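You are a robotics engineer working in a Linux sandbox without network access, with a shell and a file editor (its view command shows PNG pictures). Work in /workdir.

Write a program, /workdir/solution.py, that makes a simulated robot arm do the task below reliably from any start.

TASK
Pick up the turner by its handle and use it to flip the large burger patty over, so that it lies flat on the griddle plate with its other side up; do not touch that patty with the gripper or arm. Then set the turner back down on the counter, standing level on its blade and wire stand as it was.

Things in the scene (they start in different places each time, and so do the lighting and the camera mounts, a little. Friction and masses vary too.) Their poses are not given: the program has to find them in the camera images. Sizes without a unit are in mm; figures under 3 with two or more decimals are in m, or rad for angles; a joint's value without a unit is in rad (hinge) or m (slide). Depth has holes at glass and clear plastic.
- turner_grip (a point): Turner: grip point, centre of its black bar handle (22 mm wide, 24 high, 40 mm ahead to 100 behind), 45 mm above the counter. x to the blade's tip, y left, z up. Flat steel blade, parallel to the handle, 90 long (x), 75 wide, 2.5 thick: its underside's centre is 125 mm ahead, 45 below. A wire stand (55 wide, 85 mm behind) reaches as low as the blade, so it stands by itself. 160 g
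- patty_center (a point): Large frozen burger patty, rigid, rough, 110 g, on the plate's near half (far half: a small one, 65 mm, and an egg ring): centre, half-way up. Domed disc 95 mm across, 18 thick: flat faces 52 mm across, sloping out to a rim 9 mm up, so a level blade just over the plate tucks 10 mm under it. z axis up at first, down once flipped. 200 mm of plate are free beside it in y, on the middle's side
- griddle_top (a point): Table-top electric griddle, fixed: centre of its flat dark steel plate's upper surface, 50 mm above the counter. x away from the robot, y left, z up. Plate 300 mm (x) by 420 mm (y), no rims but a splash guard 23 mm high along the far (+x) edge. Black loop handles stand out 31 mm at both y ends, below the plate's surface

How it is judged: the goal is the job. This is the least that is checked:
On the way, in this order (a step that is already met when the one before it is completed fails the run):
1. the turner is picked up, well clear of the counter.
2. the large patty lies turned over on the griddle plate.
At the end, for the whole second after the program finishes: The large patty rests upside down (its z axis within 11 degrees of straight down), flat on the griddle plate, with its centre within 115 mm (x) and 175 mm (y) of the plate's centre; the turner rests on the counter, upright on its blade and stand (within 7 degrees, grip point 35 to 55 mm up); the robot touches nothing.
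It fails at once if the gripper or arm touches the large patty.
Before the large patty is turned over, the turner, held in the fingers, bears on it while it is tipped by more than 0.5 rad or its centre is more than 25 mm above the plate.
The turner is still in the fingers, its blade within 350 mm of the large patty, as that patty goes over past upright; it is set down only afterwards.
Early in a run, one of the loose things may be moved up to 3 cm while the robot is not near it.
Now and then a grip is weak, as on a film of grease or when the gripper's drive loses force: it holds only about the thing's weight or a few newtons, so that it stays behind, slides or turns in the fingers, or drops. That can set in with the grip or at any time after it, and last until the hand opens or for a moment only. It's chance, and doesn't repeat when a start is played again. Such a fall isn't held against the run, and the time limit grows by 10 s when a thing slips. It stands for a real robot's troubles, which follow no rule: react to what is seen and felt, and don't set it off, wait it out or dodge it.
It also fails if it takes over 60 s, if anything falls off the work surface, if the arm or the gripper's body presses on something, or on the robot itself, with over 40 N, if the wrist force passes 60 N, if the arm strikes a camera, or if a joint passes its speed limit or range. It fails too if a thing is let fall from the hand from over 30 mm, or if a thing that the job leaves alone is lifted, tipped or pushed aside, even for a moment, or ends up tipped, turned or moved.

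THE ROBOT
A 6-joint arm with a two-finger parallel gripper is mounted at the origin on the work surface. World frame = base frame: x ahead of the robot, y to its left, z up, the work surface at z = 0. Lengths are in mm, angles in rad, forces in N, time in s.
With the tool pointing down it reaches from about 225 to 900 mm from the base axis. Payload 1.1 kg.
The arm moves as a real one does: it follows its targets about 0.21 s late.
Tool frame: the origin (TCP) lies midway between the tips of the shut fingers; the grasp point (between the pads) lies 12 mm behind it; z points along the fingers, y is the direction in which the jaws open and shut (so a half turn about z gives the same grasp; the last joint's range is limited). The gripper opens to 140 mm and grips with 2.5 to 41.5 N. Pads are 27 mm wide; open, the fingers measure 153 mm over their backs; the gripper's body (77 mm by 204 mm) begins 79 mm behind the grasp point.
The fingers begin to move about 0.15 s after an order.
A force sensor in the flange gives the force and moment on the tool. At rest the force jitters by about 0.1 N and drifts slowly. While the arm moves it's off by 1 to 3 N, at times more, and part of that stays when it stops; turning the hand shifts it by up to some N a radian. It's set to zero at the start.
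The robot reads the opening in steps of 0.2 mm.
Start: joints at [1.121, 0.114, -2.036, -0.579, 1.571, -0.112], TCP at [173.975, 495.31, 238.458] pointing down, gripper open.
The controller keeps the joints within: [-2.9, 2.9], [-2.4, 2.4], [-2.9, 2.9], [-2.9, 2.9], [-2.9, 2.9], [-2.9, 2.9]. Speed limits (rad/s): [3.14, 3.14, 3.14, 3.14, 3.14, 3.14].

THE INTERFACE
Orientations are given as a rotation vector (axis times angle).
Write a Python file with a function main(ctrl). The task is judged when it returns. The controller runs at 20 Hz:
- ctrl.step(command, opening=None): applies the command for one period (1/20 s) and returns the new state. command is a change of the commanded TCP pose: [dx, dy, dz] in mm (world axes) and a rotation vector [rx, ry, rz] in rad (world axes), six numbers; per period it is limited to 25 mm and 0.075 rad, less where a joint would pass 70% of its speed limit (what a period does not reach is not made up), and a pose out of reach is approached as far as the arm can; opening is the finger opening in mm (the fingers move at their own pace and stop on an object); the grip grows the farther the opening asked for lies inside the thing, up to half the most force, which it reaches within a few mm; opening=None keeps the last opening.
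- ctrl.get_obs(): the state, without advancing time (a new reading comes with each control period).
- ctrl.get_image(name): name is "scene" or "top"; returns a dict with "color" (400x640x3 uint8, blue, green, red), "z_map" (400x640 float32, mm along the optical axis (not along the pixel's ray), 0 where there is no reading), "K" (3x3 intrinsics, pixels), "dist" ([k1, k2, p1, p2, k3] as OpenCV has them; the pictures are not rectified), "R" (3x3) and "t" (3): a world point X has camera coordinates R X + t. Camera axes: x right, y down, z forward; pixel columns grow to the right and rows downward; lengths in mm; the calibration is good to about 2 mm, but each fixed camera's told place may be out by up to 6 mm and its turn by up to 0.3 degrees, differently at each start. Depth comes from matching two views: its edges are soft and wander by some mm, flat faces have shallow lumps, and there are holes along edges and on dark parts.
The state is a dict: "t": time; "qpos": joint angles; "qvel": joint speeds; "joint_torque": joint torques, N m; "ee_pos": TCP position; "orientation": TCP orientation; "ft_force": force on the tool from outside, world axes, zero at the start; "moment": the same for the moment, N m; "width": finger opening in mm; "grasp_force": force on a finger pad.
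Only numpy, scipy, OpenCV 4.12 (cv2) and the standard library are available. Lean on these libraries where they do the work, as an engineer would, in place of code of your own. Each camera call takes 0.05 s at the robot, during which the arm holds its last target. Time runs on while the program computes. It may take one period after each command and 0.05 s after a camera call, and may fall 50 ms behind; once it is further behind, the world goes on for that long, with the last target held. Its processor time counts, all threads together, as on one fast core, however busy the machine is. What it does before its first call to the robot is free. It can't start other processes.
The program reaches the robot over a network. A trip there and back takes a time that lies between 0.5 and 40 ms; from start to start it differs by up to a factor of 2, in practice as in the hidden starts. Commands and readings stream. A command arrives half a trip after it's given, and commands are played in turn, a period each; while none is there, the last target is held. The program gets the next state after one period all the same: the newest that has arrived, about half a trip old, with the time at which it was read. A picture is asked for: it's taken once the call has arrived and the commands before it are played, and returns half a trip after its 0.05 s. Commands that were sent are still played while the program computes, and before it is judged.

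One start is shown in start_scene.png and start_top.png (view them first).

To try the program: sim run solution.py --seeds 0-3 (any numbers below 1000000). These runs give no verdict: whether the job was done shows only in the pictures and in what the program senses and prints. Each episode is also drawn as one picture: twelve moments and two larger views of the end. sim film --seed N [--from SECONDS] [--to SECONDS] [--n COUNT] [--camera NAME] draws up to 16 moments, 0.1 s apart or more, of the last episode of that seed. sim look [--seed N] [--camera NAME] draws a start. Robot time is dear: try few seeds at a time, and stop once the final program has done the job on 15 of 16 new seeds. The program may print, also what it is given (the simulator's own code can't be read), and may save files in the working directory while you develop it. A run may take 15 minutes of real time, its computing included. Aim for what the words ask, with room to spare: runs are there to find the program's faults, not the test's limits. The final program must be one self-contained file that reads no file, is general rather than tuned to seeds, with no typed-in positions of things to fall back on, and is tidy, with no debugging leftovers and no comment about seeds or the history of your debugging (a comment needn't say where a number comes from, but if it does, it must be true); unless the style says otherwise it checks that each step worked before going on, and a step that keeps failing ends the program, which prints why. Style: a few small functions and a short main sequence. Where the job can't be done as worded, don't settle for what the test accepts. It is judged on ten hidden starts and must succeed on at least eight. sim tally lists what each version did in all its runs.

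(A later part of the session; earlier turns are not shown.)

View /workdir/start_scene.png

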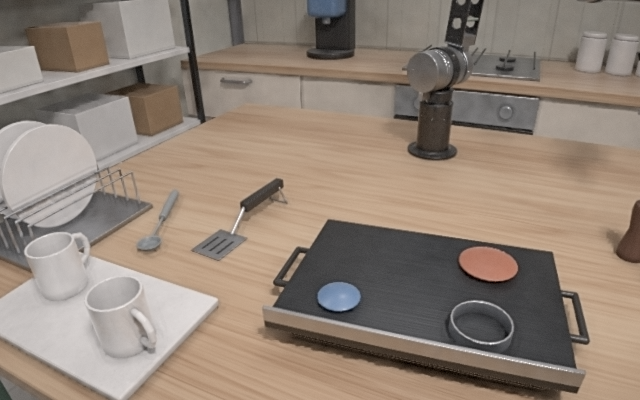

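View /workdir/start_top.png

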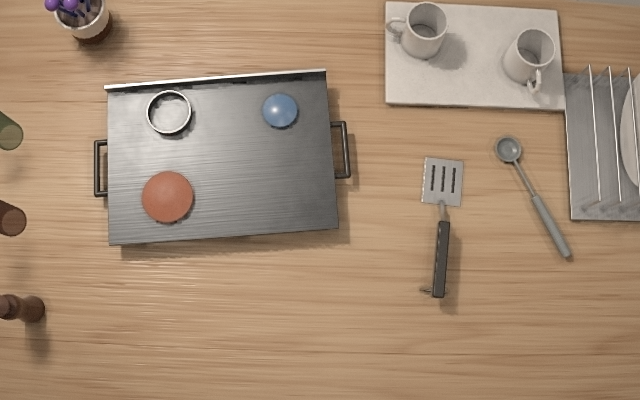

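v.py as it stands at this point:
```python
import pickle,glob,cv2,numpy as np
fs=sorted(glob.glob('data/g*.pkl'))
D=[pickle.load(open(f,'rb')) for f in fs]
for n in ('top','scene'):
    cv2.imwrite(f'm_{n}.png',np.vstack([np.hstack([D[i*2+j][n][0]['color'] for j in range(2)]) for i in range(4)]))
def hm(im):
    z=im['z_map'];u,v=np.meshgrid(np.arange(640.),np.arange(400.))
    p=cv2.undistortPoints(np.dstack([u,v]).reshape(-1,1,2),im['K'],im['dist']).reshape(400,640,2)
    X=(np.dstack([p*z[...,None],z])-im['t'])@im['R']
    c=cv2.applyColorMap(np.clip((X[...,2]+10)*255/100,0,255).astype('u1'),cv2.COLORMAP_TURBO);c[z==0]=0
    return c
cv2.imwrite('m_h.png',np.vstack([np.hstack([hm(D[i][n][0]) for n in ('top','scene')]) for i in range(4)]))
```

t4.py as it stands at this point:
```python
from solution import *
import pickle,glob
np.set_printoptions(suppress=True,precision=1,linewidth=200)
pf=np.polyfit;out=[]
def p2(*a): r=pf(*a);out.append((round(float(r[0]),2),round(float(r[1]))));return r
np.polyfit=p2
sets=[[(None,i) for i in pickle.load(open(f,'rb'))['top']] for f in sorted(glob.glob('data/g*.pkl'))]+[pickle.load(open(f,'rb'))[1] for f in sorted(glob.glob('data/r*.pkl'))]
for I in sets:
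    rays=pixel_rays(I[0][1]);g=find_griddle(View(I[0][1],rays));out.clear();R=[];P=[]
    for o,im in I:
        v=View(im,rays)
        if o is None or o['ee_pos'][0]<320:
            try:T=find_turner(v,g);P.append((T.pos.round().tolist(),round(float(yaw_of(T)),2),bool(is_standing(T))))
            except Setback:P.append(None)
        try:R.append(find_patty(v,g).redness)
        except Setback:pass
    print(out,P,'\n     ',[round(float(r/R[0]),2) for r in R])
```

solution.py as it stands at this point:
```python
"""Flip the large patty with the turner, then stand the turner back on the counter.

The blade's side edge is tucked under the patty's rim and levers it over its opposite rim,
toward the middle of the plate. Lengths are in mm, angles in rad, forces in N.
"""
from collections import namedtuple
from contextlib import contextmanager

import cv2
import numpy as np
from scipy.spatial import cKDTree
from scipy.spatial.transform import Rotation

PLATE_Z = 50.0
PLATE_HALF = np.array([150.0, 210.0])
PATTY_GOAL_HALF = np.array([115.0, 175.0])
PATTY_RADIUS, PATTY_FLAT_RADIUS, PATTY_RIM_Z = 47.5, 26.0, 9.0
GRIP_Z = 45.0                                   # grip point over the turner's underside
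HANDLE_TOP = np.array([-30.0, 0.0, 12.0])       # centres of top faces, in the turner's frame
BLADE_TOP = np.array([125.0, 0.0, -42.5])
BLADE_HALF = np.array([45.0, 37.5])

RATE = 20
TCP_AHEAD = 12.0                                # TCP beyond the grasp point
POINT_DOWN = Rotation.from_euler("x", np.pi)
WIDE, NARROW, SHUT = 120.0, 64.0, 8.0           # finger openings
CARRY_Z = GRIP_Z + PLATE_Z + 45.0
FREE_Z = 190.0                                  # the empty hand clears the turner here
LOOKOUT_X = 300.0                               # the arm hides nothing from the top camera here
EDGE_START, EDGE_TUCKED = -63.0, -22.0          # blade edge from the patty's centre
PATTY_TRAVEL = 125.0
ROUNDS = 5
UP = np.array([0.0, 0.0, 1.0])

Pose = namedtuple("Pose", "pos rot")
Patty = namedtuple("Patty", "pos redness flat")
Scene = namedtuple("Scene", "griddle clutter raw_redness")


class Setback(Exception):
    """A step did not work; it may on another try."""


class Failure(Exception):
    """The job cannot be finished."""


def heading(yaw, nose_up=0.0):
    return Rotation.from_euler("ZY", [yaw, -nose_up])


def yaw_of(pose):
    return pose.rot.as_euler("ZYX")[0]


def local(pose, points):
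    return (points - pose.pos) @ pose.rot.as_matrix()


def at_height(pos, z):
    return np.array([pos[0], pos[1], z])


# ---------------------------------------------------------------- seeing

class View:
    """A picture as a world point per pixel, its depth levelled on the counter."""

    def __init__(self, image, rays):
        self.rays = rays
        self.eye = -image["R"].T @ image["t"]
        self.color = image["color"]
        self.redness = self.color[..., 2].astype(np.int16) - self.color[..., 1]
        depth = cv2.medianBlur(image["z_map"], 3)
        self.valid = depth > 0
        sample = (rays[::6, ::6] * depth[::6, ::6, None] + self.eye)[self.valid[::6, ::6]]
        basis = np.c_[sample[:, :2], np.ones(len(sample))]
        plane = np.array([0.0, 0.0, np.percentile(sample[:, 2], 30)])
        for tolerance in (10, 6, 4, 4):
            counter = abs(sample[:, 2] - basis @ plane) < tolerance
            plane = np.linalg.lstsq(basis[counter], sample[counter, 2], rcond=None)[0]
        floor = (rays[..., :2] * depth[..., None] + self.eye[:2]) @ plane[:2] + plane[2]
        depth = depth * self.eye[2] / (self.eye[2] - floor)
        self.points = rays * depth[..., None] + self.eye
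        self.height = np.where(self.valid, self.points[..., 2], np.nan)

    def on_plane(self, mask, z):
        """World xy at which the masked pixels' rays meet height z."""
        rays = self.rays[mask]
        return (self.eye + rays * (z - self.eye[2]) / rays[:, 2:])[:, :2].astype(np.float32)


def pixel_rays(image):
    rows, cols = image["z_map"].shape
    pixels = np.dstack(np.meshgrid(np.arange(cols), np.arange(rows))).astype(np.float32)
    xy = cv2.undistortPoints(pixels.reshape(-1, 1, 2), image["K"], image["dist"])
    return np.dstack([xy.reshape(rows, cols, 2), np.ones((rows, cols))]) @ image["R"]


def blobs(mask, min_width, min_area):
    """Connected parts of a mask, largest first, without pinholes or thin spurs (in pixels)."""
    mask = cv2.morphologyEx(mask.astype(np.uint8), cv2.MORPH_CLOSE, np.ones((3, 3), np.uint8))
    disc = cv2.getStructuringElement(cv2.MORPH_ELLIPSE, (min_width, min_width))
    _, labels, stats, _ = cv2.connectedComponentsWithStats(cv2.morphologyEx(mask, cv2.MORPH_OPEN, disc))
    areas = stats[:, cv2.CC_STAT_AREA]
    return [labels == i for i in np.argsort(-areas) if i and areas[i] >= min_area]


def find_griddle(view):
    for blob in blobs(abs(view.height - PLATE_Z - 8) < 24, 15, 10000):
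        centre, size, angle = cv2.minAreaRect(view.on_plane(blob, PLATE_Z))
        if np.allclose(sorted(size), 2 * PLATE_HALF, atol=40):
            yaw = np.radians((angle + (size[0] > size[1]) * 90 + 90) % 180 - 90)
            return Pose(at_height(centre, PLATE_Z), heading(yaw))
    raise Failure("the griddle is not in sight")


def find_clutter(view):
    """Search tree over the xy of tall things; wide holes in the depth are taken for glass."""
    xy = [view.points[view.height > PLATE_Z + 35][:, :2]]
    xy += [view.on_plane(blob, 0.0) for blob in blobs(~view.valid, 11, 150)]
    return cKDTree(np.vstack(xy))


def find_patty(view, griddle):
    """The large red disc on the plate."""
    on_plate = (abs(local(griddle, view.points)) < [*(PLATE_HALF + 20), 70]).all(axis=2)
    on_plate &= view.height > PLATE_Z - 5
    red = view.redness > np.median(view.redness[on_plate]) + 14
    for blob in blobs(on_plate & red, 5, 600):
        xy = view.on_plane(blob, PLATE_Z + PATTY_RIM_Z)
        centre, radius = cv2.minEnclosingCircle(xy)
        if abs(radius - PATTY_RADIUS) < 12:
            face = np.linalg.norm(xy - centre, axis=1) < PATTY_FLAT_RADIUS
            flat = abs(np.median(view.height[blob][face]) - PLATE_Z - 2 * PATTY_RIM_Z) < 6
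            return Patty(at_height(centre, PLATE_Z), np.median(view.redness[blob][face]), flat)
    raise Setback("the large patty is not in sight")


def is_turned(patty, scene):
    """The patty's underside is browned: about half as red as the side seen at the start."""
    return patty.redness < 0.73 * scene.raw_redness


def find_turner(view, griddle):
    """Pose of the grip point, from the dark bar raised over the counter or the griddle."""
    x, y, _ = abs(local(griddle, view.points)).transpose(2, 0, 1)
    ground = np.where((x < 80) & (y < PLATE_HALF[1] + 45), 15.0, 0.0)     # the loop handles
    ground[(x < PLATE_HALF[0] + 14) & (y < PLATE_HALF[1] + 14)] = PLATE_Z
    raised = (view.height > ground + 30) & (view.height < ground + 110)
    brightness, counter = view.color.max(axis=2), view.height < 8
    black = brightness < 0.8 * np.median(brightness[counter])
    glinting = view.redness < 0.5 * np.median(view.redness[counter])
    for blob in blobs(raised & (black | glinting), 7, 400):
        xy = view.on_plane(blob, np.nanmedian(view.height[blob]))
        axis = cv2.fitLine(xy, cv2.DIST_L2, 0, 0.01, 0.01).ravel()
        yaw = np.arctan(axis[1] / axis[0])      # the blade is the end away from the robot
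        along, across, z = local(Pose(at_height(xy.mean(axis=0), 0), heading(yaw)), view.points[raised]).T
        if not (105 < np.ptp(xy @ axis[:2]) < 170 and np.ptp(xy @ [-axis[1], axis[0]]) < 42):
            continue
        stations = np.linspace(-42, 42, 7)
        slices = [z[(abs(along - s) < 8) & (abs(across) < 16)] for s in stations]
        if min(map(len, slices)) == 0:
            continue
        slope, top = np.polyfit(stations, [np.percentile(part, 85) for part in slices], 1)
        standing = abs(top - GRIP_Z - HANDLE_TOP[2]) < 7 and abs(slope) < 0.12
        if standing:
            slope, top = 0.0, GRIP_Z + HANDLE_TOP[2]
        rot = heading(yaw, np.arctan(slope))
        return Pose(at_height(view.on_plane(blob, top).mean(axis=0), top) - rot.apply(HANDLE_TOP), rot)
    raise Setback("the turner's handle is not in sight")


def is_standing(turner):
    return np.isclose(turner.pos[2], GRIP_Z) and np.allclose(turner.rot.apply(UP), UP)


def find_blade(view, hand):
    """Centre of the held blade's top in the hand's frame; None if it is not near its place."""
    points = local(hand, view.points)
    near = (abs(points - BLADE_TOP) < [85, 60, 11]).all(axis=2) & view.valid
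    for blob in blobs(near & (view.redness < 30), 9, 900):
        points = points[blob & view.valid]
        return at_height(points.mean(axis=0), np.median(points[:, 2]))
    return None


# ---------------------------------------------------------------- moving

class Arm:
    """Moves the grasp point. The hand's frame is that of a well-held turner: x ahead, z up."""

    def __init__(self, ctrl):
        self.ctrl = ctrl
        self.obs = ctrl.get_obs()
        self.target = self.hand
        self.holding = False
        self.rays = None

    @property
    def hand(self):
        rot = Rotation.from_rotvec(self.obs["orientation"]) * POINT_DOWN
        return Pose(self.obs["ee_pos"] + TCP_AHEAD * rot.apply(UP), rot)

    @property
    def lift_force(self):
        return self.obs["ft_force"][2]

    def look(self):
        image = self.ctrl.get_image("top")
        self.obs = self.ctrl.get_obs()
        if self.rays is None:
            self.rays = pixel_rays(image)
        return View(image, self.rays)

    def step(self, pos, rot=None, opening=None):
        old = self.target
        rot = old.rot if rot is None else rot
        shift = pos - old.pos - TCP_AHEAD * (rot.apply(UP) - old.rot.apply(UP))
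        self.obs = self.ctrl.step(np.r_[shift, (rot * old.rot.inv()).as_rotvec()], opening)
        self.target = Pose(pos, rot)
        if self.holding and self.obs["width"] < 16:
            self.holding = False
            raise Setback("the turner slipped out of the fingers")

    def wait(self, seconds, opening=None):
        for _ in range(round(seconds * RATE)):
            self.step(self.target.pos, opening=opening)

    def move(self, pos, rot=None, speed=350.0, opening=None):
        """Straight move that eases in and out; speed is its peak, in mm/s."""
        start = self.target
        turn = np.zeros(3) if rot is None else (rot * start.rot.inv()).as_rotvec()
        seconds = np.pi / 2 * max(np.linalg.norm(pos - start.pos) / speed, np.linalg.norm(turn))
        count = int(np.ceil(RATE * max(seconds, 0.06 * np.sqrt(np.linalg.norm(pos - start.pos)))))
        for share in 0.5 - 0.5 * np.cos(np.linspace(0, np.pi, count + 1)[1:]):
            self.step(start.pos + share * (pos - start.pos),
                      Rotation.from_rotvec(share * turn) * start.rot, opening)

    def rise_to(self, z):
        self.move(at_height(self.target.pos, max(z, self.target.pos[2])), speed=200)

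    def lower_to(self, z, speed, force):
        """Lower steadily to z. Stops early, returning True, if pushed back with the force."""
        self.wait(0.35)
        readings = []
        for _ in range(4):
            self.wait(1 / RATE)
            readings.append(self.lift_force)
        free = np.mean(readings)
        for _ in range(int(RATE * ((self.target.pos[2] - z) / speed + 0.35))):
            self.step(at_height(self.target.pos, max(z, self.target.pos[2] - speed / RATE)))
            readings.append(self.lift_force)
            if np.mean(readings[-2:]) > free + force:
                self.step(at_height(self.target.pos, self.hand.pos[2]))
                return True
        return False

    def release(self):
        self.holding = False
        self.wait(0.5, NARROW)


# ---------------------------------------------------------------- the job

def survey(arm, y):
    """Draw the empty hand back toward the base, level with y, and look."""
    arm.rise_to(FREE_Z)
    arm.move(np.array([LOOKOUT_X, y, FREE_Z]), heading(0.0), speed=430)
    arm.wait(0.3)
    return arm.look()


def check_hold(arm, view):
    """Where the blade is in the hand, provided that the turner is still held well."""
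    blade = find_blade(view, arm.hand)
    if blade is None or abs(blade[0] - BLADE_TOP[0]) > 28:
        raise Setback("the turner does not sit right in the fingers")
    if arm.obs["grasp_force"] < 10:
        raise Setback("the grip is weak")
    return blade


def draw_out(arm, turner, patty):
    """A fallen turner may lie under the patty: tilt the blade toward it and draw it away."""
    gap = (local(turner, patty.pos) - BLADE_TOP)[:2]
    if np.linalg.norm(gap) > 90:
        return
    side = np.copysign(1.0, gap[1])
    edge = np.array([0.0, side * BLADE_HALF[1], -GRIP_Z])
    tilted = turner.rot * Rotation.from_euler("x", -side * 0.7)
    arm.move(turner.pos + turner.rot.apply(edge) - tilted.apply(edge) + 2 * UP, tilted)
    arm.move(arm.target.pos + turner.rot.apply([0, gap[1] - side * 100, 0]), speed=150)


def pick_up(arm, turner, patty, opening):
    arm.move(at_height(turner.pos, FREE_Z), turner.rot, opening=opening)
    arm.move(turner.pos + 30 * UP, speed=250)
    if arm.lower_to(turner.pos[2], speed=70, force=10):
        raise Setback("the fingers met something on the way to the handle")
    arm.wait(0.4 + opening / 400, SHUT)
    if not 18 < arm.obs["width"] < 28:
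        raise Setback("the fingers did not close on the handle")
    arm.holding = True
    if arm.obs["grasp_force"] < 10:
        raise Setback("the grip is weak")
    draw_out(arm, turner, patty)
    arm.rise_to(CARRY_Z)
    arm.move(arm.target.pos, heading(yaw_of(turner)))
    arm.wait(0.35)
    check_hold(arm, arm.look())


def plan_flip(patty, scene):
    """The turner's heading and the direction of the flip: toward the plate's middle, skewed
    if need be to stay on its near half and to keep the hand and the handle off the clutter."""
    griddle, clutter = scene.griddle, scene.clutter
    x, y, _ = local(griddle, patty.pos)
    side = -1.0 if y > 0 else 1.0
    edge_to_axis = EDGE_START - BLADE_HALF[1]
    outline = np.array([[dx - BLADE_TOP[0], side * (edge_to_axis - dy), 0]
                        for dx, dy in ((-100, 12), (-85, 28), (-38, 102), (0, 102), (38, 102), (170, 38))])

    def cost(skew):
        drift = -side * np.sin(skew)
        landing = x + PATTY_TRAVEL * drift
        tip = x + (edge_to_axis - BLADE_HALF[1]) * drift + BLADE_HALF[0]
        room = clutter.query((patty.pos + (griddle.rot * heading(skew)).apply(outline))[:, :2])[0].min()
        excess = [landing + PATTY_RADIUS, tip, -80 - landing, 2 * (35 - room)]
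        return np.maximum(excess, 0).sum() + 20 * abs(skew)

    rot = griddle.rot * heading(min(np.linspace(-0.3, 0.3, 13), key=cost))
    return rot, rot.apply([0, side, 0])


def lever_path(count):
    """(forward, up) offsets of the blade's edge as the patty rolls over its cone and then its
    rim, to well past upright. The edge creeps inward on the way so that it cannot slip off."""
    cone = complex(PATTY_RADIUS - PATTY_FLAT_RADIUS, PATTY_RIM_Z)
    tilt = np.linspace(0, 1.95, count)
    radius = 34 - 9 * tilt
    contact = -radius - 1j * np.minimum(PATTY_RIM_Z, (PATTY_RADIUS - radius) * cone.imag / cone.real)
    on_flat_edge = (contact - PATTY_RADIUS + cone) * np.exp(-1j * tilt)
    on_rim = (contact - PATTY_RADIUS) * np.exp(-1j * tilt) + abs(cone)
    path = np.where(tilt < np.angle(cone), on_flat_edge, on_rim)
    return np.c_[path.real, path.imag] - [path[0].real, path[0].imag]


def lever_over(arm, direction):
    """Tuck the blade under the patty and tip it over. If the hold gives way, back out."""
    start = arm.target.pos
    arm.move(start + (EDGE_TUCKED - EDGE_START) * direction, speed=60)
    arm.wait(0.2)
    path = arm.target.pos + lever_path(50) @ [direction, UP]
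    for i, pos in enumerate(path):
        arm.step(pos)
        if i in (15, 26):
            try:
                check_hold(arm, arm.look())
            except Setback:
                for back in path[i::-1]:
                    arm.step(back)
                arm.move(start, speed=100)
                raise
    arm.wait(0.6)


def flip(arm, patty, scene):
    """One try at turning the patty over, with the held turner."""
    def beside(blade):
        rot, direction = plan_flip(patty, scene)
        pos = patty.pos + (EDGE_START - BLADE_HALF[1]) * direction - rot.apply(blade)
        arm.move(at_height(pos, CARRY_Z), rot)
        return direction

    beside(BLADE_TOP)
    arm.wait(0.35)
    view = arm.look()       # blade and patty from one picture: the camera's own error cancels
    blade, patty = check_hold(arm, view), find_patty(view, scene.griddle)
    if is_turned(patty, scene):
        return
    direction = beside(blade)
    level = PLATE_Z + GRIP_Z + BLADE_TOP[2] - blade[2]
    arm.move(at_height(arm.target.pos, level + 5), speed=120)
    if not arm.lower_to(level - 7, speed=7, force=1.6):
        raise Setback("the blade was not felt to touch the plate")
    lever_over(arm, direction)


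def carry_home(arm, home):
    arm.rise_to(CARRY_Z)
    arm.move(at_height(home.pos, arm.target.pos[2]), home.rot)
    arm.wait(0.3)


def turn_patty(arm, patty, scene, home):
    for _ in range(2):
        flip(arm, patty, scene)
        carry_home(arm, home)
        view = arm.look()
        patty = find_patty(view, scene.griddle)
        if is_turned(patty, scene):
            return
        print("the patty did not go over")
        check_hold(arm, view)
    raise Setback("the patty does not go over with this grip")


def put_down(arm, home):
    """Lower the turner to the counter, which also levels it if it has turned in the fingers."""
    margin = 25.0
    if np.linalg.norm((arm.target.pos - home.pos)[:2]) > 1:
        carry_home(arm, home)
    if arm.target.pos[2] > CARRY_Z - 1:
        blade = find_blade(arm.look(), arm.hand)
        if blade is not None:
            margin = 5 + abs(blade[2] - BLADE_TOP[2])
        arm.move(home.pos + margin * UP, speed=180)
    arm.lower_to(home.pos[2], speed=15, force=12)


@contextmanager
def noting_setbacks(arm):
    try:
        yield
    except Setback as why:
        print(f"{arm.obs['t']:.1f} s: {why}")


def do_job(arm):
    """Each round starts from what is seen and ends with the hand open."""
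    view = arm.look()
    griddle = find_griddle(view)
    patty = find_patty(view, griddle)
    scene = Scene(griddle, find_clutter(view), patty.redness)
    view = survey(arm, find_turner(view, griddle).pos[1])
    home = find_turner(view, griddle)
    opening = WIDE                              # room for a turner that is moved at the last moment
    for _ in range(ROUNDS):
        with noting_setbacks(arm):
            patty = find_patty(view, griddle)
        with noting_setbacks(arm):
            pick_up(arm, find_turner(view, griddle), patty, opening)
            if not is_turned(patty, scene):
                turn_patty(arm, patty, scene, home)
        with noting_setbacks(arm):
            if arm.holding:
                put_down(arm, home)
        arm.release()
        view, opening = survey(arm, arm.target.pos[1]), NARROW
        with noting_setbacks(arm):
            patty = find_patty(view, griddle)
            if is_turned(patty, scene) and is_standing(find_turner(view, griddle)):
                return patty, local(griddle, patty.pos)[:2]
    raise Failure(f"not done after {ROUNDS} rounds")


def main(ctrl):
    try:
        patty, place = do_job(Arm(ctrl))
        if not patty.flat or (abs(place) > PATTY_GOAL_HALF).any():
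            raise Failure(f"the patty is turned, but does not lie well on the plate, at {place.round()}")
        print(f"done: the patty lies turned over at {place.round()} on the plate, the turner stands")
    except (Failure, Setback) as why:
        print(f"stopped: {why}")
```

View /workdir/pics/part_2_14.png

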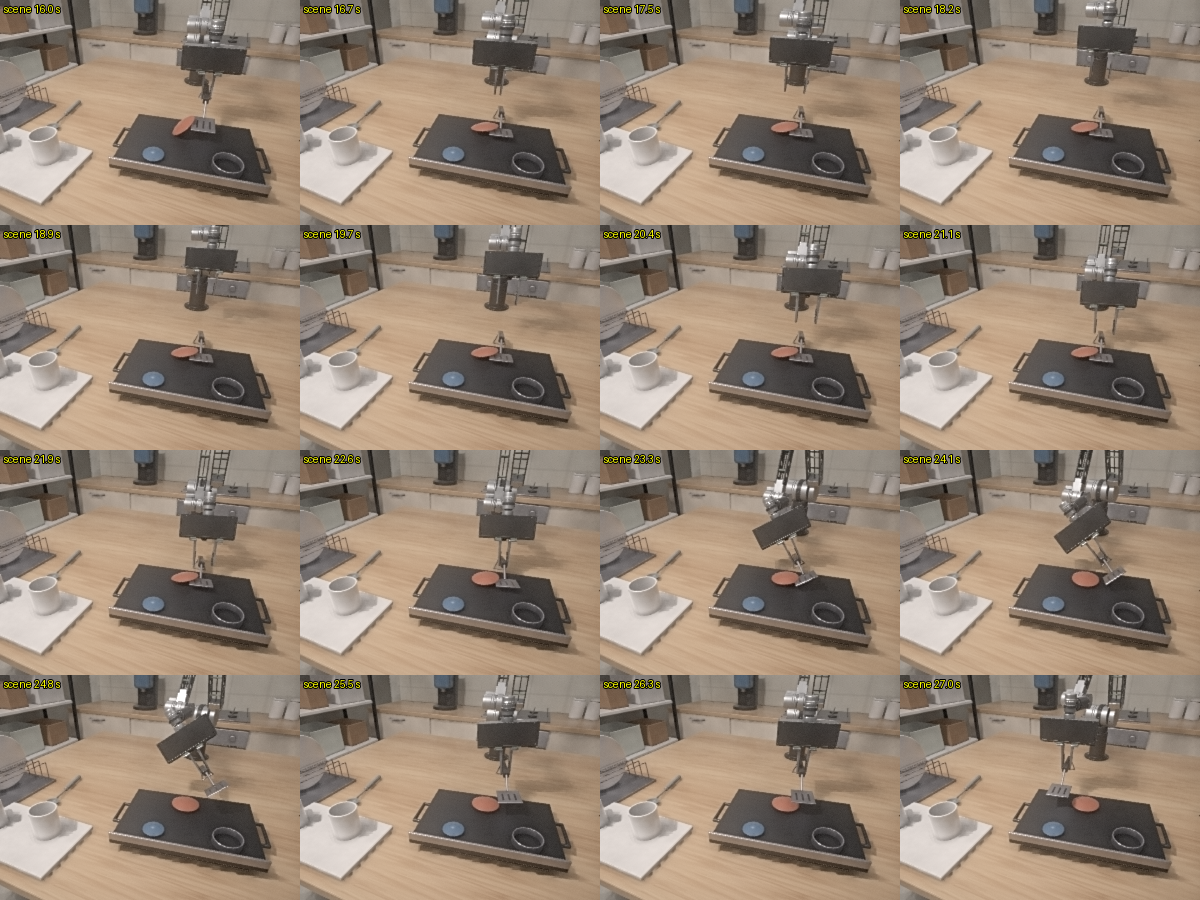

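```bash
cd /workdir; python3 - <<'E'
s=open('solution.py').read()
def rep(a,b):
    global s
    assert s.count(a)==1,a
    s=s.replace(a,b)
def between(a,b,new):
    global s
    i=s.index(a);j=s.index(b,i) if b else len(s)
    s=s[:i]+new+s[j:]
between('@contextmanager','def main(','''def do_job(arm):
    """Each round starts from what is seen and ends with the hand open."""
    scene, turner, patty = first_look(arm)
    turner, patty = survey(arm, turner.pos[1], scene, patty)
    home, opening = turner, WIDE                # room for a turner moved at the last moment
    for _ in range(ROUNDS):
        with noting_setbacks(arm):
            pick_up(arm, turner, patty, opening)
            if not is_turned(patty, scene):
                turn_patty(arm, patty, scene, home)
        with noting_setbacks(arm):
            if arm.holding:
                put_down(arm, home)
        arm.release()
        turner, patty = survey(arm, arm.target.pos[1], scene, patty)
        if is_turned(patty, scene) and stands_near(turner, home):
            return patty, local(scene.griddle, patty.pos)[:2]
        opening = NARROW
    raise Failure(f"not done after {ROUNDS} rounds")


''')
between('def survey(','def check_hold','''@contextmanager
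def noting_setbacks(arm):
    try:
        yield
    except Setback as why:
        print(f"{arm.obs['t']:.1f} s: {why}")


def first_look(arm):
    for _ in range(LOOKS):
        with noting_setbacks(arm):
            view = arm.look()
            griddle = find_griddle(view)
            patty = find_patty(view, griddle)
            return Scene(griddle, find_clutter(view), patty.redness), find_turner(view, griddle), patty
    raise Failure("the things for the job cannot be found")


def survey(arm, y, scene, patty):
    """Draw the empty hand back toward the base, level with y, and find turner and patty.
    A patty hidden by a fallen turner is taken to be as it was last seen."""
    arm.rise_to(FREE_Z)
    arm.move(np.array([LOOKOUT_X, y, FREE_Z]), heading(0.0), speed=430)
    arm.wait(0.3)
    for _ in range(LOOKS):
        view = arm.look()
        with noting_setbacks(arm):
            patty = find_patty(view, scene.griddle)
        with noting_setbacks(arm):
            return find_turner(view, scene.griddle), patty
    raise Failure("the turner cannot be found, or lies so that it cannot be picked up")


''')
between('def is_standing','def find_blade','''def stands_near(turner, home):
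    return np.allclose(turner.rot.apply(UP), UP) and np.allclose(turner.pos, home.pos, atol=[50, 50, 7])


'''.replace("np.allclose(turner.rot.apply(UP), UP) and np.allclose(turner.pos, home.pos, atol=[50, 50, 7])","np.allclose(turner.rot.apply(UP), UP) and (abs(turner.pos - home.pos) < [50, 50, 7]).all()"))
rep('raise Failure("the griddle is','raise Setback("the griddle is')
rep('except (Failure, Setback) as why','except Failure as why')
rep('ROUNDS = 5','ROUNDS, LOOKS = 5, 3                            # tries at the job, and at finding a thing')
rep('PATTY_TRAVEL = 125.0','PATTY_TRAVEL = 120.0                            # how far a flip carries the patty')
rep('''    arm.move(turner.pos + turner.rot.apply(edge) - tilted.apply(edge) + 2 * UP, tilted)''','''    arm.rise_to(turner.pos[2] + 5)
    arm.move(arm.target.pos + turner.rot.apply(edge) - tilted.apply(edge), tilted)''')
rep('speed=15, force=12','speed=15, force=10')
rep('''    outline = np.array(''','''    # stand, gripper body and blade tip, on the side away from the patty
    outline = np.array(''')
rep("if i in (15, 26):","if i in (15, 26):                       # the blade is clear of the plate by then")
rep("""    cone = complex(""","""    # points of the patty's section are complex numbers: forward + i * up
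    cone = complex(""")
rep('''        if standing:
''','''        if standing:                            # then its height is known exactly
''')
open('solution.py','w').write(s)
E
sim run solution.py --seeds 100-105
```

```text
seed 100: ran (27.06 s, 0.09 s of it while the program computed)
  peaks (forces smoothed over 0.04 s; joint_speed as a share of its limit): {'wrist_N': 2.93, 'joint_speed': 0.52}
  printed:
    done: the patty lies turned over at [-56. -96.] on the plate, the turner stands
seed 101: ran (27.27 s, 0.09 s of it while the program computed)
  peaks (forces smoothed over 0.04 s; joint_speed as a share of its limit): {'wrist_N': 4.34, 'joint_speed': 0.52}
  printed:
    done: the patty lies turned over at [-65. -27.] on the plate, the turner stands
seed 102: ran (31.32 s, 0.11 s of it while the program computed)
  peaks (forces smoothed over 0.04 s; joint_speed as a share of its limit): {'wrist_N': 4.76, 'joint_speed': 0.51}
  printed:
    7.4 s: the turner slipped out of the fingers
    done: the patty lies turned over at [-57.  82.] on the plate, the turner stands
seed 103: ran (25.64 s, 0.09 s of it while the program computed)
  peaks (forces smoothed over 0.04 s; joint_speed as a share of its limit): {'wrist_N': 3.02, 'joint_speed': 0.53}
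  printed:
    done: the patty lies turned over at [-60.  42.] on the plate, the turner stands
seed 104: ran (27.77 s, 0.12 s of it while the program computed)
  peaks (forces smoothed over 0.04 s; joint_speed as a share of its limit): {'wrist_N': 2.77, 'joint_speed': 0.53}
  printed:
    done: the patty lies turned over at [-68. -69.] on the plate, the turner stands
seed 105: ran (26.32 s, 0.07 s of it while the program computed)
  peaks (forces smoothed over 0.04 s; joint_speed as a share of its limit): {'wrist_N': 4.72, 'joint_speed': 0.53}
  printed:
    done: the patty lies turned over at [-70.  57.] on the plate, the turner stands
seed 100 drawn, picture: /workdir/pics/film_30_100.png
seed 101 drawn, picture: /workdir/pics/film_30_101.png
seed 102 drawn, picture: /workdir/pics/film_30_102.png
seed 103 drawn, picture: /workdir/pics/film_30_103.png
seed 104 drawn, picture: /workdir/pics/film_30_104.png
seed 105 drawn, picture: /workdir/pics/film_30_105.png
6 run
```

```bash
cd /workdir; sim run solution.py --seeds 106-110 | grep -v drawn
```

```text
seed 106: ran (32.47 s, 0.09 s of it while the program computed)
  peaks (forces smoothed over 0.04 s; joint_speed as a share of its limit): {'wrist_N': 4.56, 'joint_speed': 0.53}
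  printed:
    7.9 s: the turner slipped out of the fingers
    done: the patty lies turned over at [-45.  43.] on the plate, the turner stands
seed 107: ran (25.94 s, 0.15 s of it while the program computed)
  peaks (forces smoothed over 0.04 s; joint_speed as a share of its limit): {'wrist_N': 3.48, 'joint_speed': 0.53}
  printed:
    done: the patty lies turned over at [-72.  38.] on the plate, the turner stands
seed 108: ran (26.29 s, 0.09 s of it while the program computed)
  peaks (forces smoothed over 0.04 s; joint_speed as a share of its limit): {'wrist_N': 3.31, 'joint_speed': 0.53}
  printed:
    done: the patty lies turned over at [-64.  37.] on the plate, the turner stands
seed 109: ran (26.03 s, 0.09 s of it while the program computed)
  peaks (forces smoothed over 0.04 s; joint_speed as a share of its limit): {'wrist_N': 28.51, 'joint_speed': 0.54}
  printed:
    done: the patty lies turned over at [-54.  64.] on the plate, the turner stands
seed 110: ran (27.24 s, 0.08 s of it while the program computed)
  peaks (forces smoothed over 0.04 s; joint_speed as a share of its limit): {'wrist_N': 2.52, 'joint_speed': 0.51}
  printed:
    done: the patty lies turned over at [-81. -41.] on the plate, the turner stands
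5 run
```

```bash
cd /workdir; cat solution.py hook.py > dev.py; sim film --seed 109 --from 3 --to 9 --n 16; cp pics/film_*_109.png /tmp/f109.png; sim run dev.py --seeds 109 | tee /tmp/o; python3 - <<'E'
import pickle,numpy as np,re
np.set_printoptions(suppress=True,precision=2,linewidth=200)
L,I=pickle.load(open(re.search(r'data/r\d+.pkl',open('/tmp/o').read())[0],'rb'))
F=np.array([np.linalg.norm(o['ft_force']) for o in L]);k=F.argmax()
for o in L[k-8:k+10]: print(round(o['t'],2),o['ee_pos'],round(o['width'],1),round(o['grasp_force'],1),o['ft_force'],o['moment'])
E
```

```text
picture: /workdir/pics/part_3_109.png
seed 109: ran (26.88 s, 0.14 s of it while the program computed)
  peaks (forces smoothed over 0.04 s; joint_speed as a share of its limit): {'wrist_N': 4.78, 'joint_speed': 0.54}
  printed:
      0.0 find_patty (array([-63.9, -62. ]), 71, True)
      0.0 find_turner (array([ 538.3, -328. ,   45. ]), [0.08, 0.0, 0.0])
      3.5 find_patty (array([-64.1, -61.9]), 73, True)
      3.5 find_turner (array([ 541.9, -326.7,   45. ]), [0.1, 0.0, 0.0])
      8.6 find_blade [108.4 -12.6 -44.4]
      10.4 find_blade [109.7 -10.9 -44.2]
      10.4 find_patty (array([-63.4, -61.9]), 58, True)
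      13.2 lower True z 95.5 [-0.7 -0.7 -0.7 -1.4 -1.7  1.6  2.2  4.3]
      15.3 find_blade [109.5 -14.2 -46.2]
      15.9 find_blade [109.  -12.2 -45.9]
      20.2 find_patty (array([-55.1,  64. ]), 30, True)
      20.2 find_blade [108.1 -12.9 -43.5]
      25.4 find_patty (array([-54.8,  64. ]), 28, True)
      25.4 find_turner (array([ 525.6, -334.2,   45. ]), [0.08, 0.0, 0.0])
    done: the patty lies turned over at [-55.  64.] on the plate, the turner stands
      low grip at []
       data/r101237.pkl
seed 109 drawn, picture: /workdir/pics/film_36_109.png
1 run
12.82 [510.64  -0.17  85.68] 21.9 20.7 [ 0.76  0.75 -0.92] [ 0.02 -0.04 -0.02]
12.88 [510.65  -0.16  85.33] 21.9 20.7 [ 0.76  0.33 -0.73] [ 0.01 -0.04 -0.02]
12.93 [510.65  -0.17  84.99] 21.9 20.7 [ 0.95  0.54 -0.74] [ 0.01 -0.05 -0.01]
12.97 [510.64  -0.17  84.63] 21.9 20.7 [ 0.81  0.82 -0.73] [ 0.01 -0.05 -0.02]
13.03 [510.65  -0.17  84.29] 21.9 20.7 [ 0.89  0.44 -1.45] [-0.   -0.04 -0.01]
13.07 [510.66  -0.18  83.95] 21.9 20.7 [ 0.55  0.81 -1.67] [-0.02 -0.03 -0.01]
13.12 [510.75  -0.18  83.71] 21.9 20.7 [-0.75  1.26  1.57] [0.03 0.15 0.  ]
13.18 [510.99  -0.22  83.62] 21.9 20.7 [-0.98  1.28  2.24] [0.05 0.18 0.01]
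13.22 [511.16  -0.22  83.52] 21.9 20.8 [-2.04  1.52  4.34] [0.08 0.32 0.  ]
13.28 [511.27  -0.24  83.37] 21.9 20.8 [-1.79  1.56  4.32] [0.07 0.32 0.01]
13.32 [511.25  -0.23  83.35] 21.9 20.8 [-1.93  1.27  3.77] [0.05 0.29 0.  ]
13.38 [511.25  -0.21  83.36] 21.9 20.8 [0.43 0.98 1.95] [-0.03 -0.12 -0.01]
13.43 [511.13  -0.1   83.42] 21.9 20.8 [2.03 0.25 0.79] [-0.12 -0.43 -0.05]
13.47 [510.9    0.16  83.48] 21.9 20.8 [ 1.21 -0.53  1.09] [-0.19 -0.4  -0.11]
13.53 [510.68   0.71  83.55] 21.9 20.8 [ 1.19 -1.33  1.53] [-0.22 -0.33 -0.11]
13.57 [510.48   1.62  83.59] 21.9 20.8 [ 1.08 -0.48  1.56] [-0.26 -0.26 -0.1 ]
13.62 [510.42   2.9   83.64] 21.9 20.8 [ 1.28 -0.39  0.51] [-0.26 -0.2  -0.09]
13.68 [510.43   4.56  83.67] 21.9 20.8 [ 1.31 -0.49 -0.23] [-0.24 -0.16 -0.11]
```

View /workdir/pics/part_3_109.png

View /tmp/f109.png

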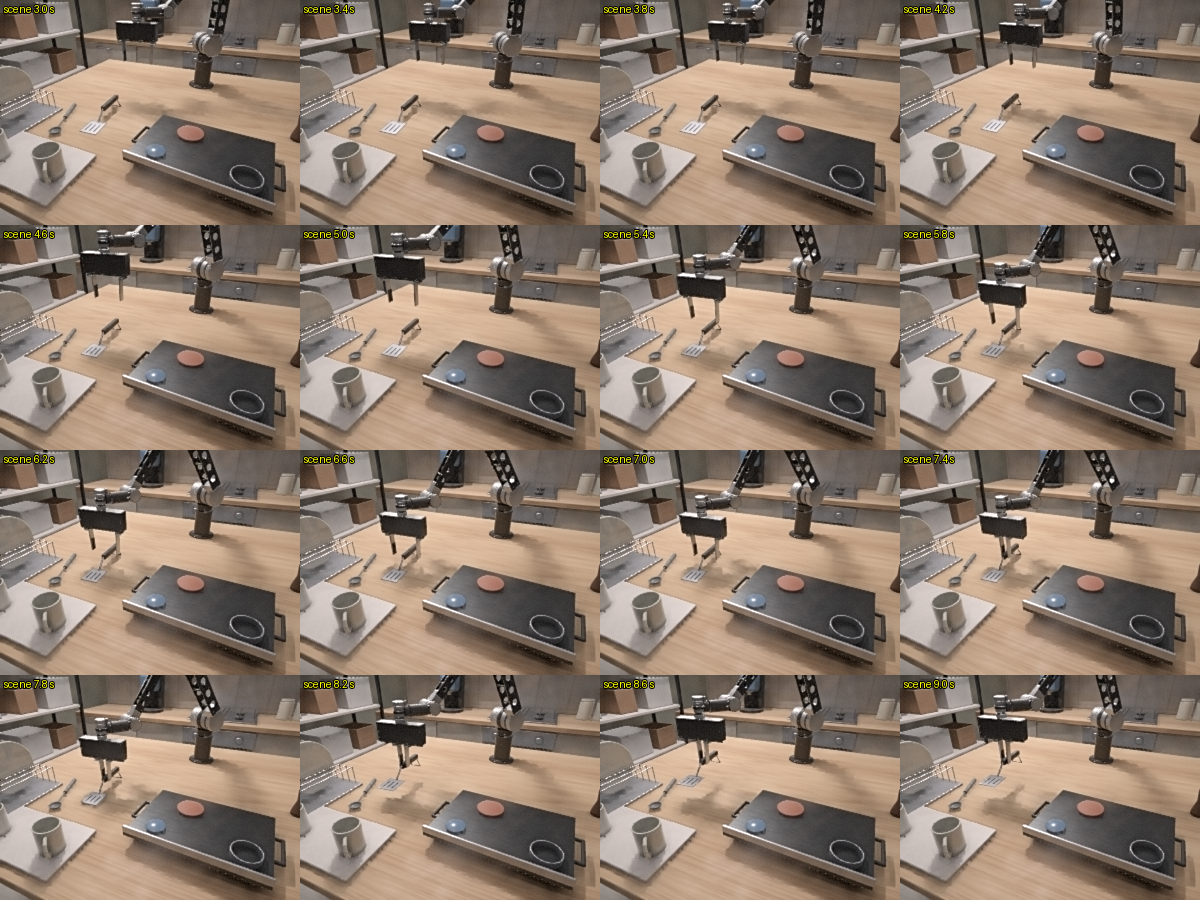

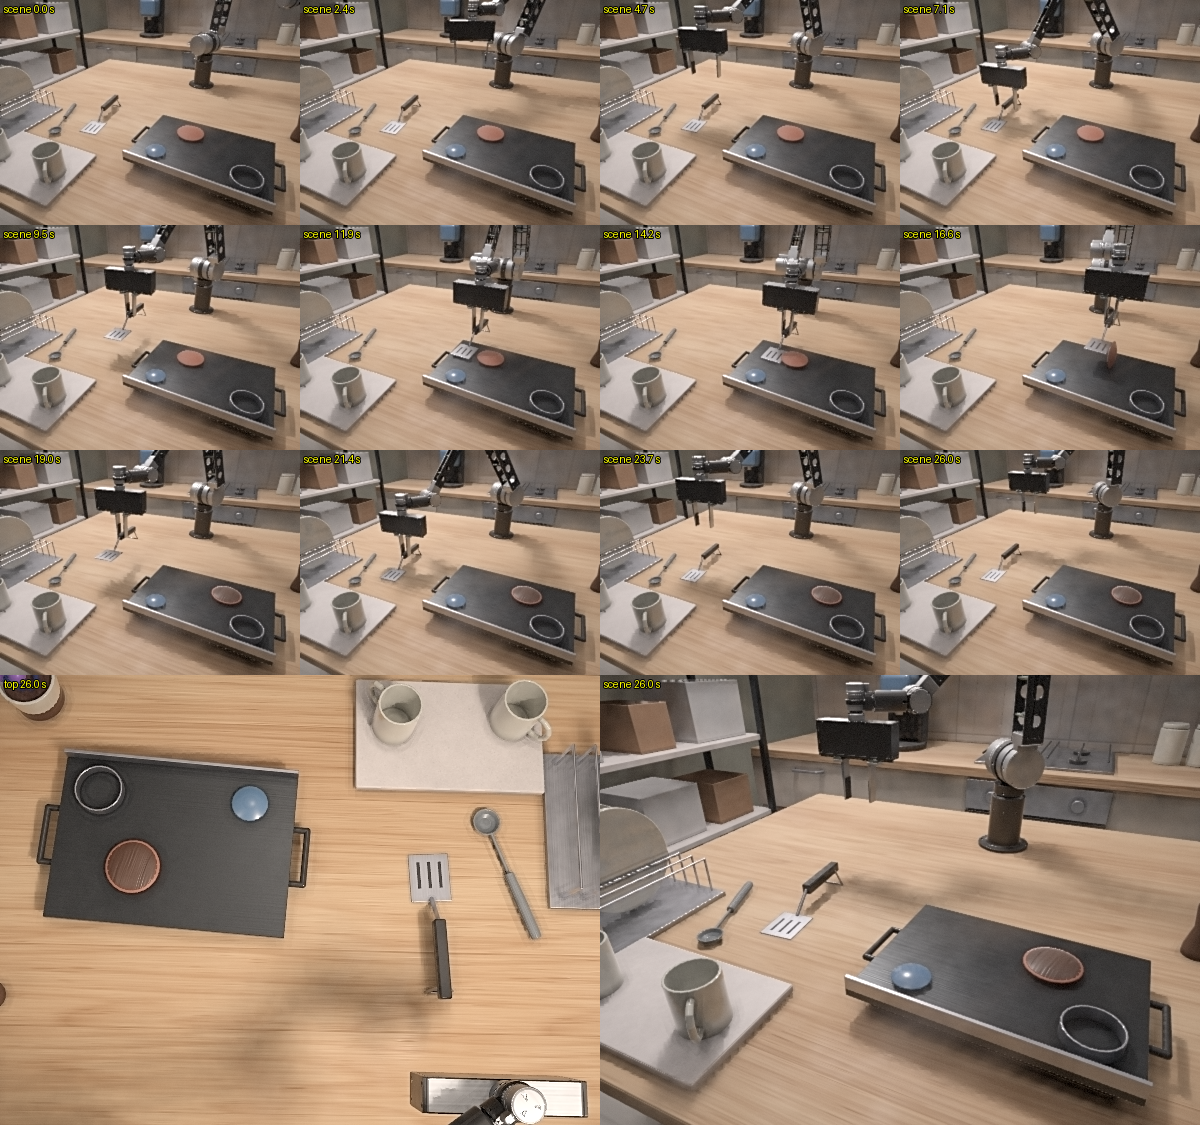

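```bash
cd /workdir; python3 - <<'E'
s=open('solution.py').read()
def rep(a,b):
    global s
    assert s.count(a)==1,a
    s=s.replace(a,b)
rep('def stands_near(','''def refind_turner(view, turner):
    """The pose of a standing turner brought up to date by its blade, which the hand over the
    handle does not hide. It is left as it was if the blade is not seen on the counter."""
    near = (abs(local(turner, view.points) - BLADE_TOP) < [90, 80, 10]).all(axis=2)
    for blob in blobs(near & view.grey() & (view.height < 12), 13, 900):
        centre, size, _ = cv2.minAreaRect(view.on_plane(blob, GRIP_Z + BLADE_TOP[2]))
        if np.allclose(sorted(size), sorted(2 * BLADE_HALF), atol=12):
            return Pose(at_height(centre - turner.rot.apply(BLADE_TOP)[:2], turner.pos[2]), turner.rot)
    return turner


def stands_near(''')
rep('''    def on_plane(''','''    def grey(self):
        """Mask of what is much less red than the wooden counter."""
        return self.redness < 0.5 * np.median(self.redness[self.height < 8])

    def on_plane(''')
rep('''    brightness, counter = view.color.max(axis=2), view.height < 8
    black = brightness < 0.8 * np.median(brightness[counter])
    glinting = view.redness < 0.5 * np.median(view.redness[counter])
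''','''    brightness = view.color.max(axis=2)
    black = brightness < 0.8 * np.median(brightness[view.height < 8])
''')
rep('(black | glinting)','(black | view.grey())')
rep('''    arm.move(turner.pos + 30 * UP, speed=250)
    if arm.lower_to(turner.pos[2], speed=70, force=10):''','''    arm.move(turner.pos + 45 * UP, speed=250)
    arm.wait(0.15)
    turner = refind_turner(arm.look(), turner)
    arm.move(turner.pos + 30 * UP, speed=150)
    if arm.lower_to(turner.pos[2], speed=45, force=10):''')
rep('120.0, 64.0, 8.0','110.0, 76.0, 8.0')
open('solution.py','w').write(s)
E
cat > t5.py <<'E'
from solution import *
import pickle,glob
np.set_printoptions(suppress=True,precision=1,linewidth=200)
sets=[[pickle.load(open(f,'rb'))['top'][0]] for f in sorted(glob.glob('data/g*.pkl'))]+[[i for o,i in pickle.load(open(f,'rb'))[1] if o['ee_pos'][0]<320] for f in sorted(glob.glob('data/r*.pkl'))]
for I in sets:
    rays=pixel_rays(I[0]);v=View(I[0],rays);g=find_griddle(v);R=[]
    for im in I:
        v=View(im,rays);T=find_turner(v,g);T2=refind_turner(v,T);R.append(None if T2 is T else local(T,T2.pos)[:2])
    print(*R)
E
python3 t5.py; echo "_w('refind_turner',lambda r,v,t:None if r is t else local(t,r.pos))" > x; sed -i '/^_lt=Arm/i _w("refind_turner",lambda r,v,t:None if r is t else local(t,r.pos))' hook.py; rm x; cat solution.py hook.py > dev.py; sim run dev.py --seeds 109;  sim run dev.py --seeds 5
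```

```text
[-2.2 -2.1]
[-1.   2.9]
[1.2 3.5]
[0.5 1.5]
None
[-1.8  2.6]
[1.5 1.8]
[-0.9 -5.7]
[-0.5 -1.7] [-4.4 -5. ] [-2.9 -2.4]
[1.5 1.8] [-1.6  0.6] [0.2 4.7]
[-1.3 -0.9] [-1.   1.9] None [0.7 2.9]
[-1.1 -2.1] [-3.1  0.7] [-2.6  2.9] [-2.4 -2.6]
[ 1.4 -6.6] [ 0.6 -5.2] None [ 0.1 -4.2]
[ 0.1 -4.8] [ 1.2 -8.4] [ 2.4 -0.8] [-0.4 -2. ]
[0.5 1.5] [-1.6  0.8] [-3.7  0.2] [-0.8  0.8]
[-1.8  2.6] [0.8 0.7] [ 1.8 -0.6]
[-0.9 -5.7] [-1.2 -3.3] [-0.6 -5.6]
[1.1 3.1] [0.2 2.7] None [-0.1  1.6] [-2.  -0.4]
[-2.2 -2.1] [-1.5 -2. ] [ 1.1 -1.8]
[-3.4 -0.1] [4.1 3.1] None [-2.1 -1.7]
None [-0.9  0.1] [-1.5  2.7]
[-4.2  2.1] [-7.1  2.6] None [-4.9 -0.1]
seed 109: ran (27.6 s, 0.13 s of it while the program computed)
  peaks (forces smoothed over 0.04 s; joint_speed as a share of its limit): {'wrist_N': 3.48, 'joint_speed': 0.54}
  printed:
      0.0 find_patty (array([-63.9, -62. ]), 71, True)
      0.0 find_turner (array([ 538.3, -328. ,   45. ]), [0.08, 0.0, 0.0])
      3.5 find_patty (array([-64., -62.]), 73, True)
      3.5 find_turner (array([ 538.9, -327. ,   45. ]), [0.08, 0.0, 0.0])
      5.5 refind_turner [-11.9  -8.    0. ]
      9.3 find_blade [122.4 -11.3 -44.3]
      11.2 find_blade [124.9 -11.6 -44.1]
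      11.2 find_patty (array([-63.5, -61.7]), 58, True)
      13.9 lower True z 95.4 [-0.7 -0.8 -0.8 -1.  -1.1  1.1  1.8  3.3]
      16.0 find_blade [123.4 -12.6 -46.4]
      16.6 find_blade [123.6 -13.3 -46.4]
      20.9 find_patty (array([-54.9,  64.5]), 30, True)
      20.9 find_blade [121.4 -12.2 -42.8]
      26.2 find_patty (array([-54.9,  64.5]), 28, True)
      26.2 find_turner (array([ 538.9, -332.2,   45. ]), [0.08, 0.0, 0.0])
    done: the patty lies turned over at [-55.  65.] on the plate, the turner stands
      low grip at []
       data/r101237.pkl
seed 109 drawn, picture: /workdir/pics/film_37_109.png
1 run
seed 5: ran (26.69 s, 0.15 s of it while the program computed)
  peaks (forces smoothed over 0.04 s; joint_speed as a share of its limit): {'wrist_N': 5.65, 'joint_speed': 0.52}
  printed:
      0.0 find_patty (array([-77.7, -25.8]), 74, True)
      0.0 find_turner (array([ 505.1, -252.2,   45. ]), [-0.29, 0.0, 0.0])
      3.2 find_patty (array([-77.5, -25.9]), 74, True)
      3.2 find_turner (array([ 503.8, -251. ,   45. ]), [-0.28, 0.0, 0.0])
      5.1 refind_turner None
      8.8 find_blade [106.2  -2.2 -45.5]
      10.6 find_blade [100.   -1.  -43.6]
      10.6 find_patty (array([-77.6, -26.1]), 76, True)
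      13.2 lower True z 95.6 [-0.9 -1.  -1.1 -1.2 -1.1  1.4  2.   4.2]
      15.3 find_blade [101.7  -5.4 -45.8]
      15.9 find_blade [101.9  -3.8 -45.5]
      20.0 find_patty (array([-85.8,  93.2]), 30, True)
      20.0 find_blade [107.5  -3.8 -43.8]
      25.2 find_patty (array([-86.3,  93.6]), 29, True)
      25.2 find_turner (array([ 477.2, -242.4,   45. ]), [-0.3, 0.0, 0.0])
    done: the patty lies turned over at [-86.  94.] on the plate, the turner stands
      low grip at [7.5]
       data/r63687.pkl
seed 5 drawn, picture: /workdir/pics/film_38_5.png
1 run
```

```bash
cd /workdir; cat > t6.py <<'E'
from solution import *
import pickle,glob
T=[]
for f,k in (('r63687',2),('r101237',2),('r85150',0)):
    L,I=pickle.load(open('data/%s.pkl'%f,'rb'));rays=pixel_rays(I[0][1]);v=View(I[k][1],rays)
    c=cv2.applyColorMap(np.clip((np.nan_to_num(v.height)+10)*255/60,0,255).astype('u1'),cv2.COLORMAP_TURBO)
    r=cv2.cvtColor(np.clip(v.redness*5,0,255).astype('u1'),8);g=cv2.cvtColor(v.grey().astype('u1')*255,8)
    T.append(cv2.resize(np.hstack([a[130:290,360:510] for a in (v.color,c,r,g)]),None,fx=2,fy=2))
cv2.imwrite('c.png',np.vstack(T))
E
python3 t6.py
```

View /workdir/c.png

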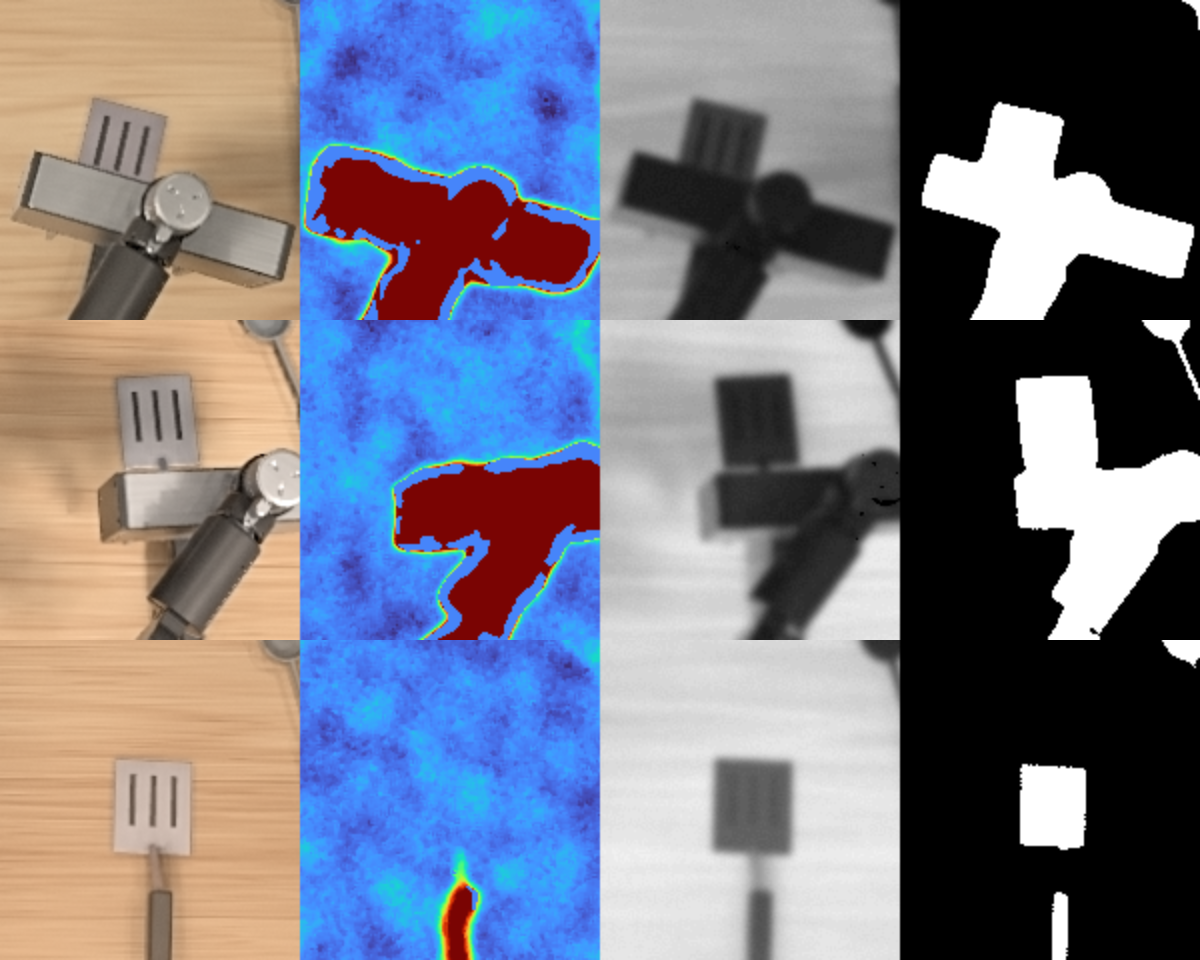

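```bash
cd /workdir; python3 - <<'E'
s=open('solution.py').read()
def between(a,b,new):
    global s
    i=s.index(a);j=s.index(b,i) if b else len(s)
    s=s[:i]+new+s[j:]
between('def refind_turner','def stands_near','''def refind_turner(view, turner):
    """The pose of a standing turner brought up to date by its blade's tip, which the hand over
    the handle does not hide. It is left as it was if the blade is not seen on the counter."""
    near = (abs(local(turner, view.points) - BLADE_TOP) < [90, 80, 10]).all(axis=2)
    for blob in blobs(near & view.grey() & (view.height < 12), 13, 500):
        xy = view.on_plane(blob, GRIP_Z + BLADE_TOP[2]) - turner.pos[:2]
        along, across = (xy @ turner.rot.as_matrix()[:2, :2]).T
        tip = np.percentile(along, 99)
        across = across[along > tip - 35]
        if abs(np.ptp(across) - 2 * BLADE_HALF[1]) < 15:
            shift = [tip - BLADE_TOP[0] - BLADE_HALF[0], across.mean(), 0]
            return Pose(turner.pos + turner.rot.apply(shift), turner.rot)
    return turner


''')
s=s.replace("self.redness < 0.5 * np","self.redness < 0.55 * np")
open('solution.py','w').write(s)
E
python3 t5.py; python3 - <<'E'
from solution import *
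import pickle
for f in('r63687','r101237'):
    L,I=pickle.load(open('data/%s.pkl'%f,'rb'));rays=pixel_rays(I[0][1]);v=View(I[1][1],rays);T=find_turner(v,find_griddle(View(I[0][1],rays)))
    print(local(T,refind_turner(View(I[2][1],rays),T).pos))
E
```

```text
[-2.  -2.3]
[-0.7  3.3]
[1.4 4.6]
[-0.3  1.9]
[-4.2 -2.4]
[-3.4  2.5]
[-0.   2.9]
[-1.1 -5.5]
[-0.6 -1.6] [-1.4 -2.9] [-4.5 -5.2]
[-0.   2.9] [-2.6  0.9] [-1.2  3.6]
[-3.2 -1.5] [-2.3  2.3] None [-0.6  3.3]
[ 0.9 -2.7] [-2.6  1.2] [-1.6  2.6] [-1.6 -3.9]
[ 3.4 -7.6] [ 1.3 -5.6] None [ 1.2 -4.3]
[-0.1 -4.4] [ 0.9 -7.8] [ 0.6 -0.4] [-0.8 -1.1]
[-0.3  1.9] [-4.5  0.9] [-4.4  0. ] [-2.3  0.9]
[-3.4  2.5] [-1.8  1. ] [-2.  1.]
[-1.1 -5.5] [-1.1 -3.1] [-0.4 -5.6]
[1.7 3.5] [1.1 3.1] None [-0.2  2. ] [-1.6 -0.2]
[-2.  -2.3] [-1.3 -2.4] [-0.1 -2.1]
[-5.   0.1] [1.9 3.8] None [-3.2 -1.2]
[-4.2 -2.4] [-2.5  1. ] [-3.5  3.1]
[-5.3  2.6] [-7.9  3.1] None [-5.1  0.2]
[-29.59325834   5.08313477   0.        ]
[-14.34479547  -7.27613335   0.        ]
```

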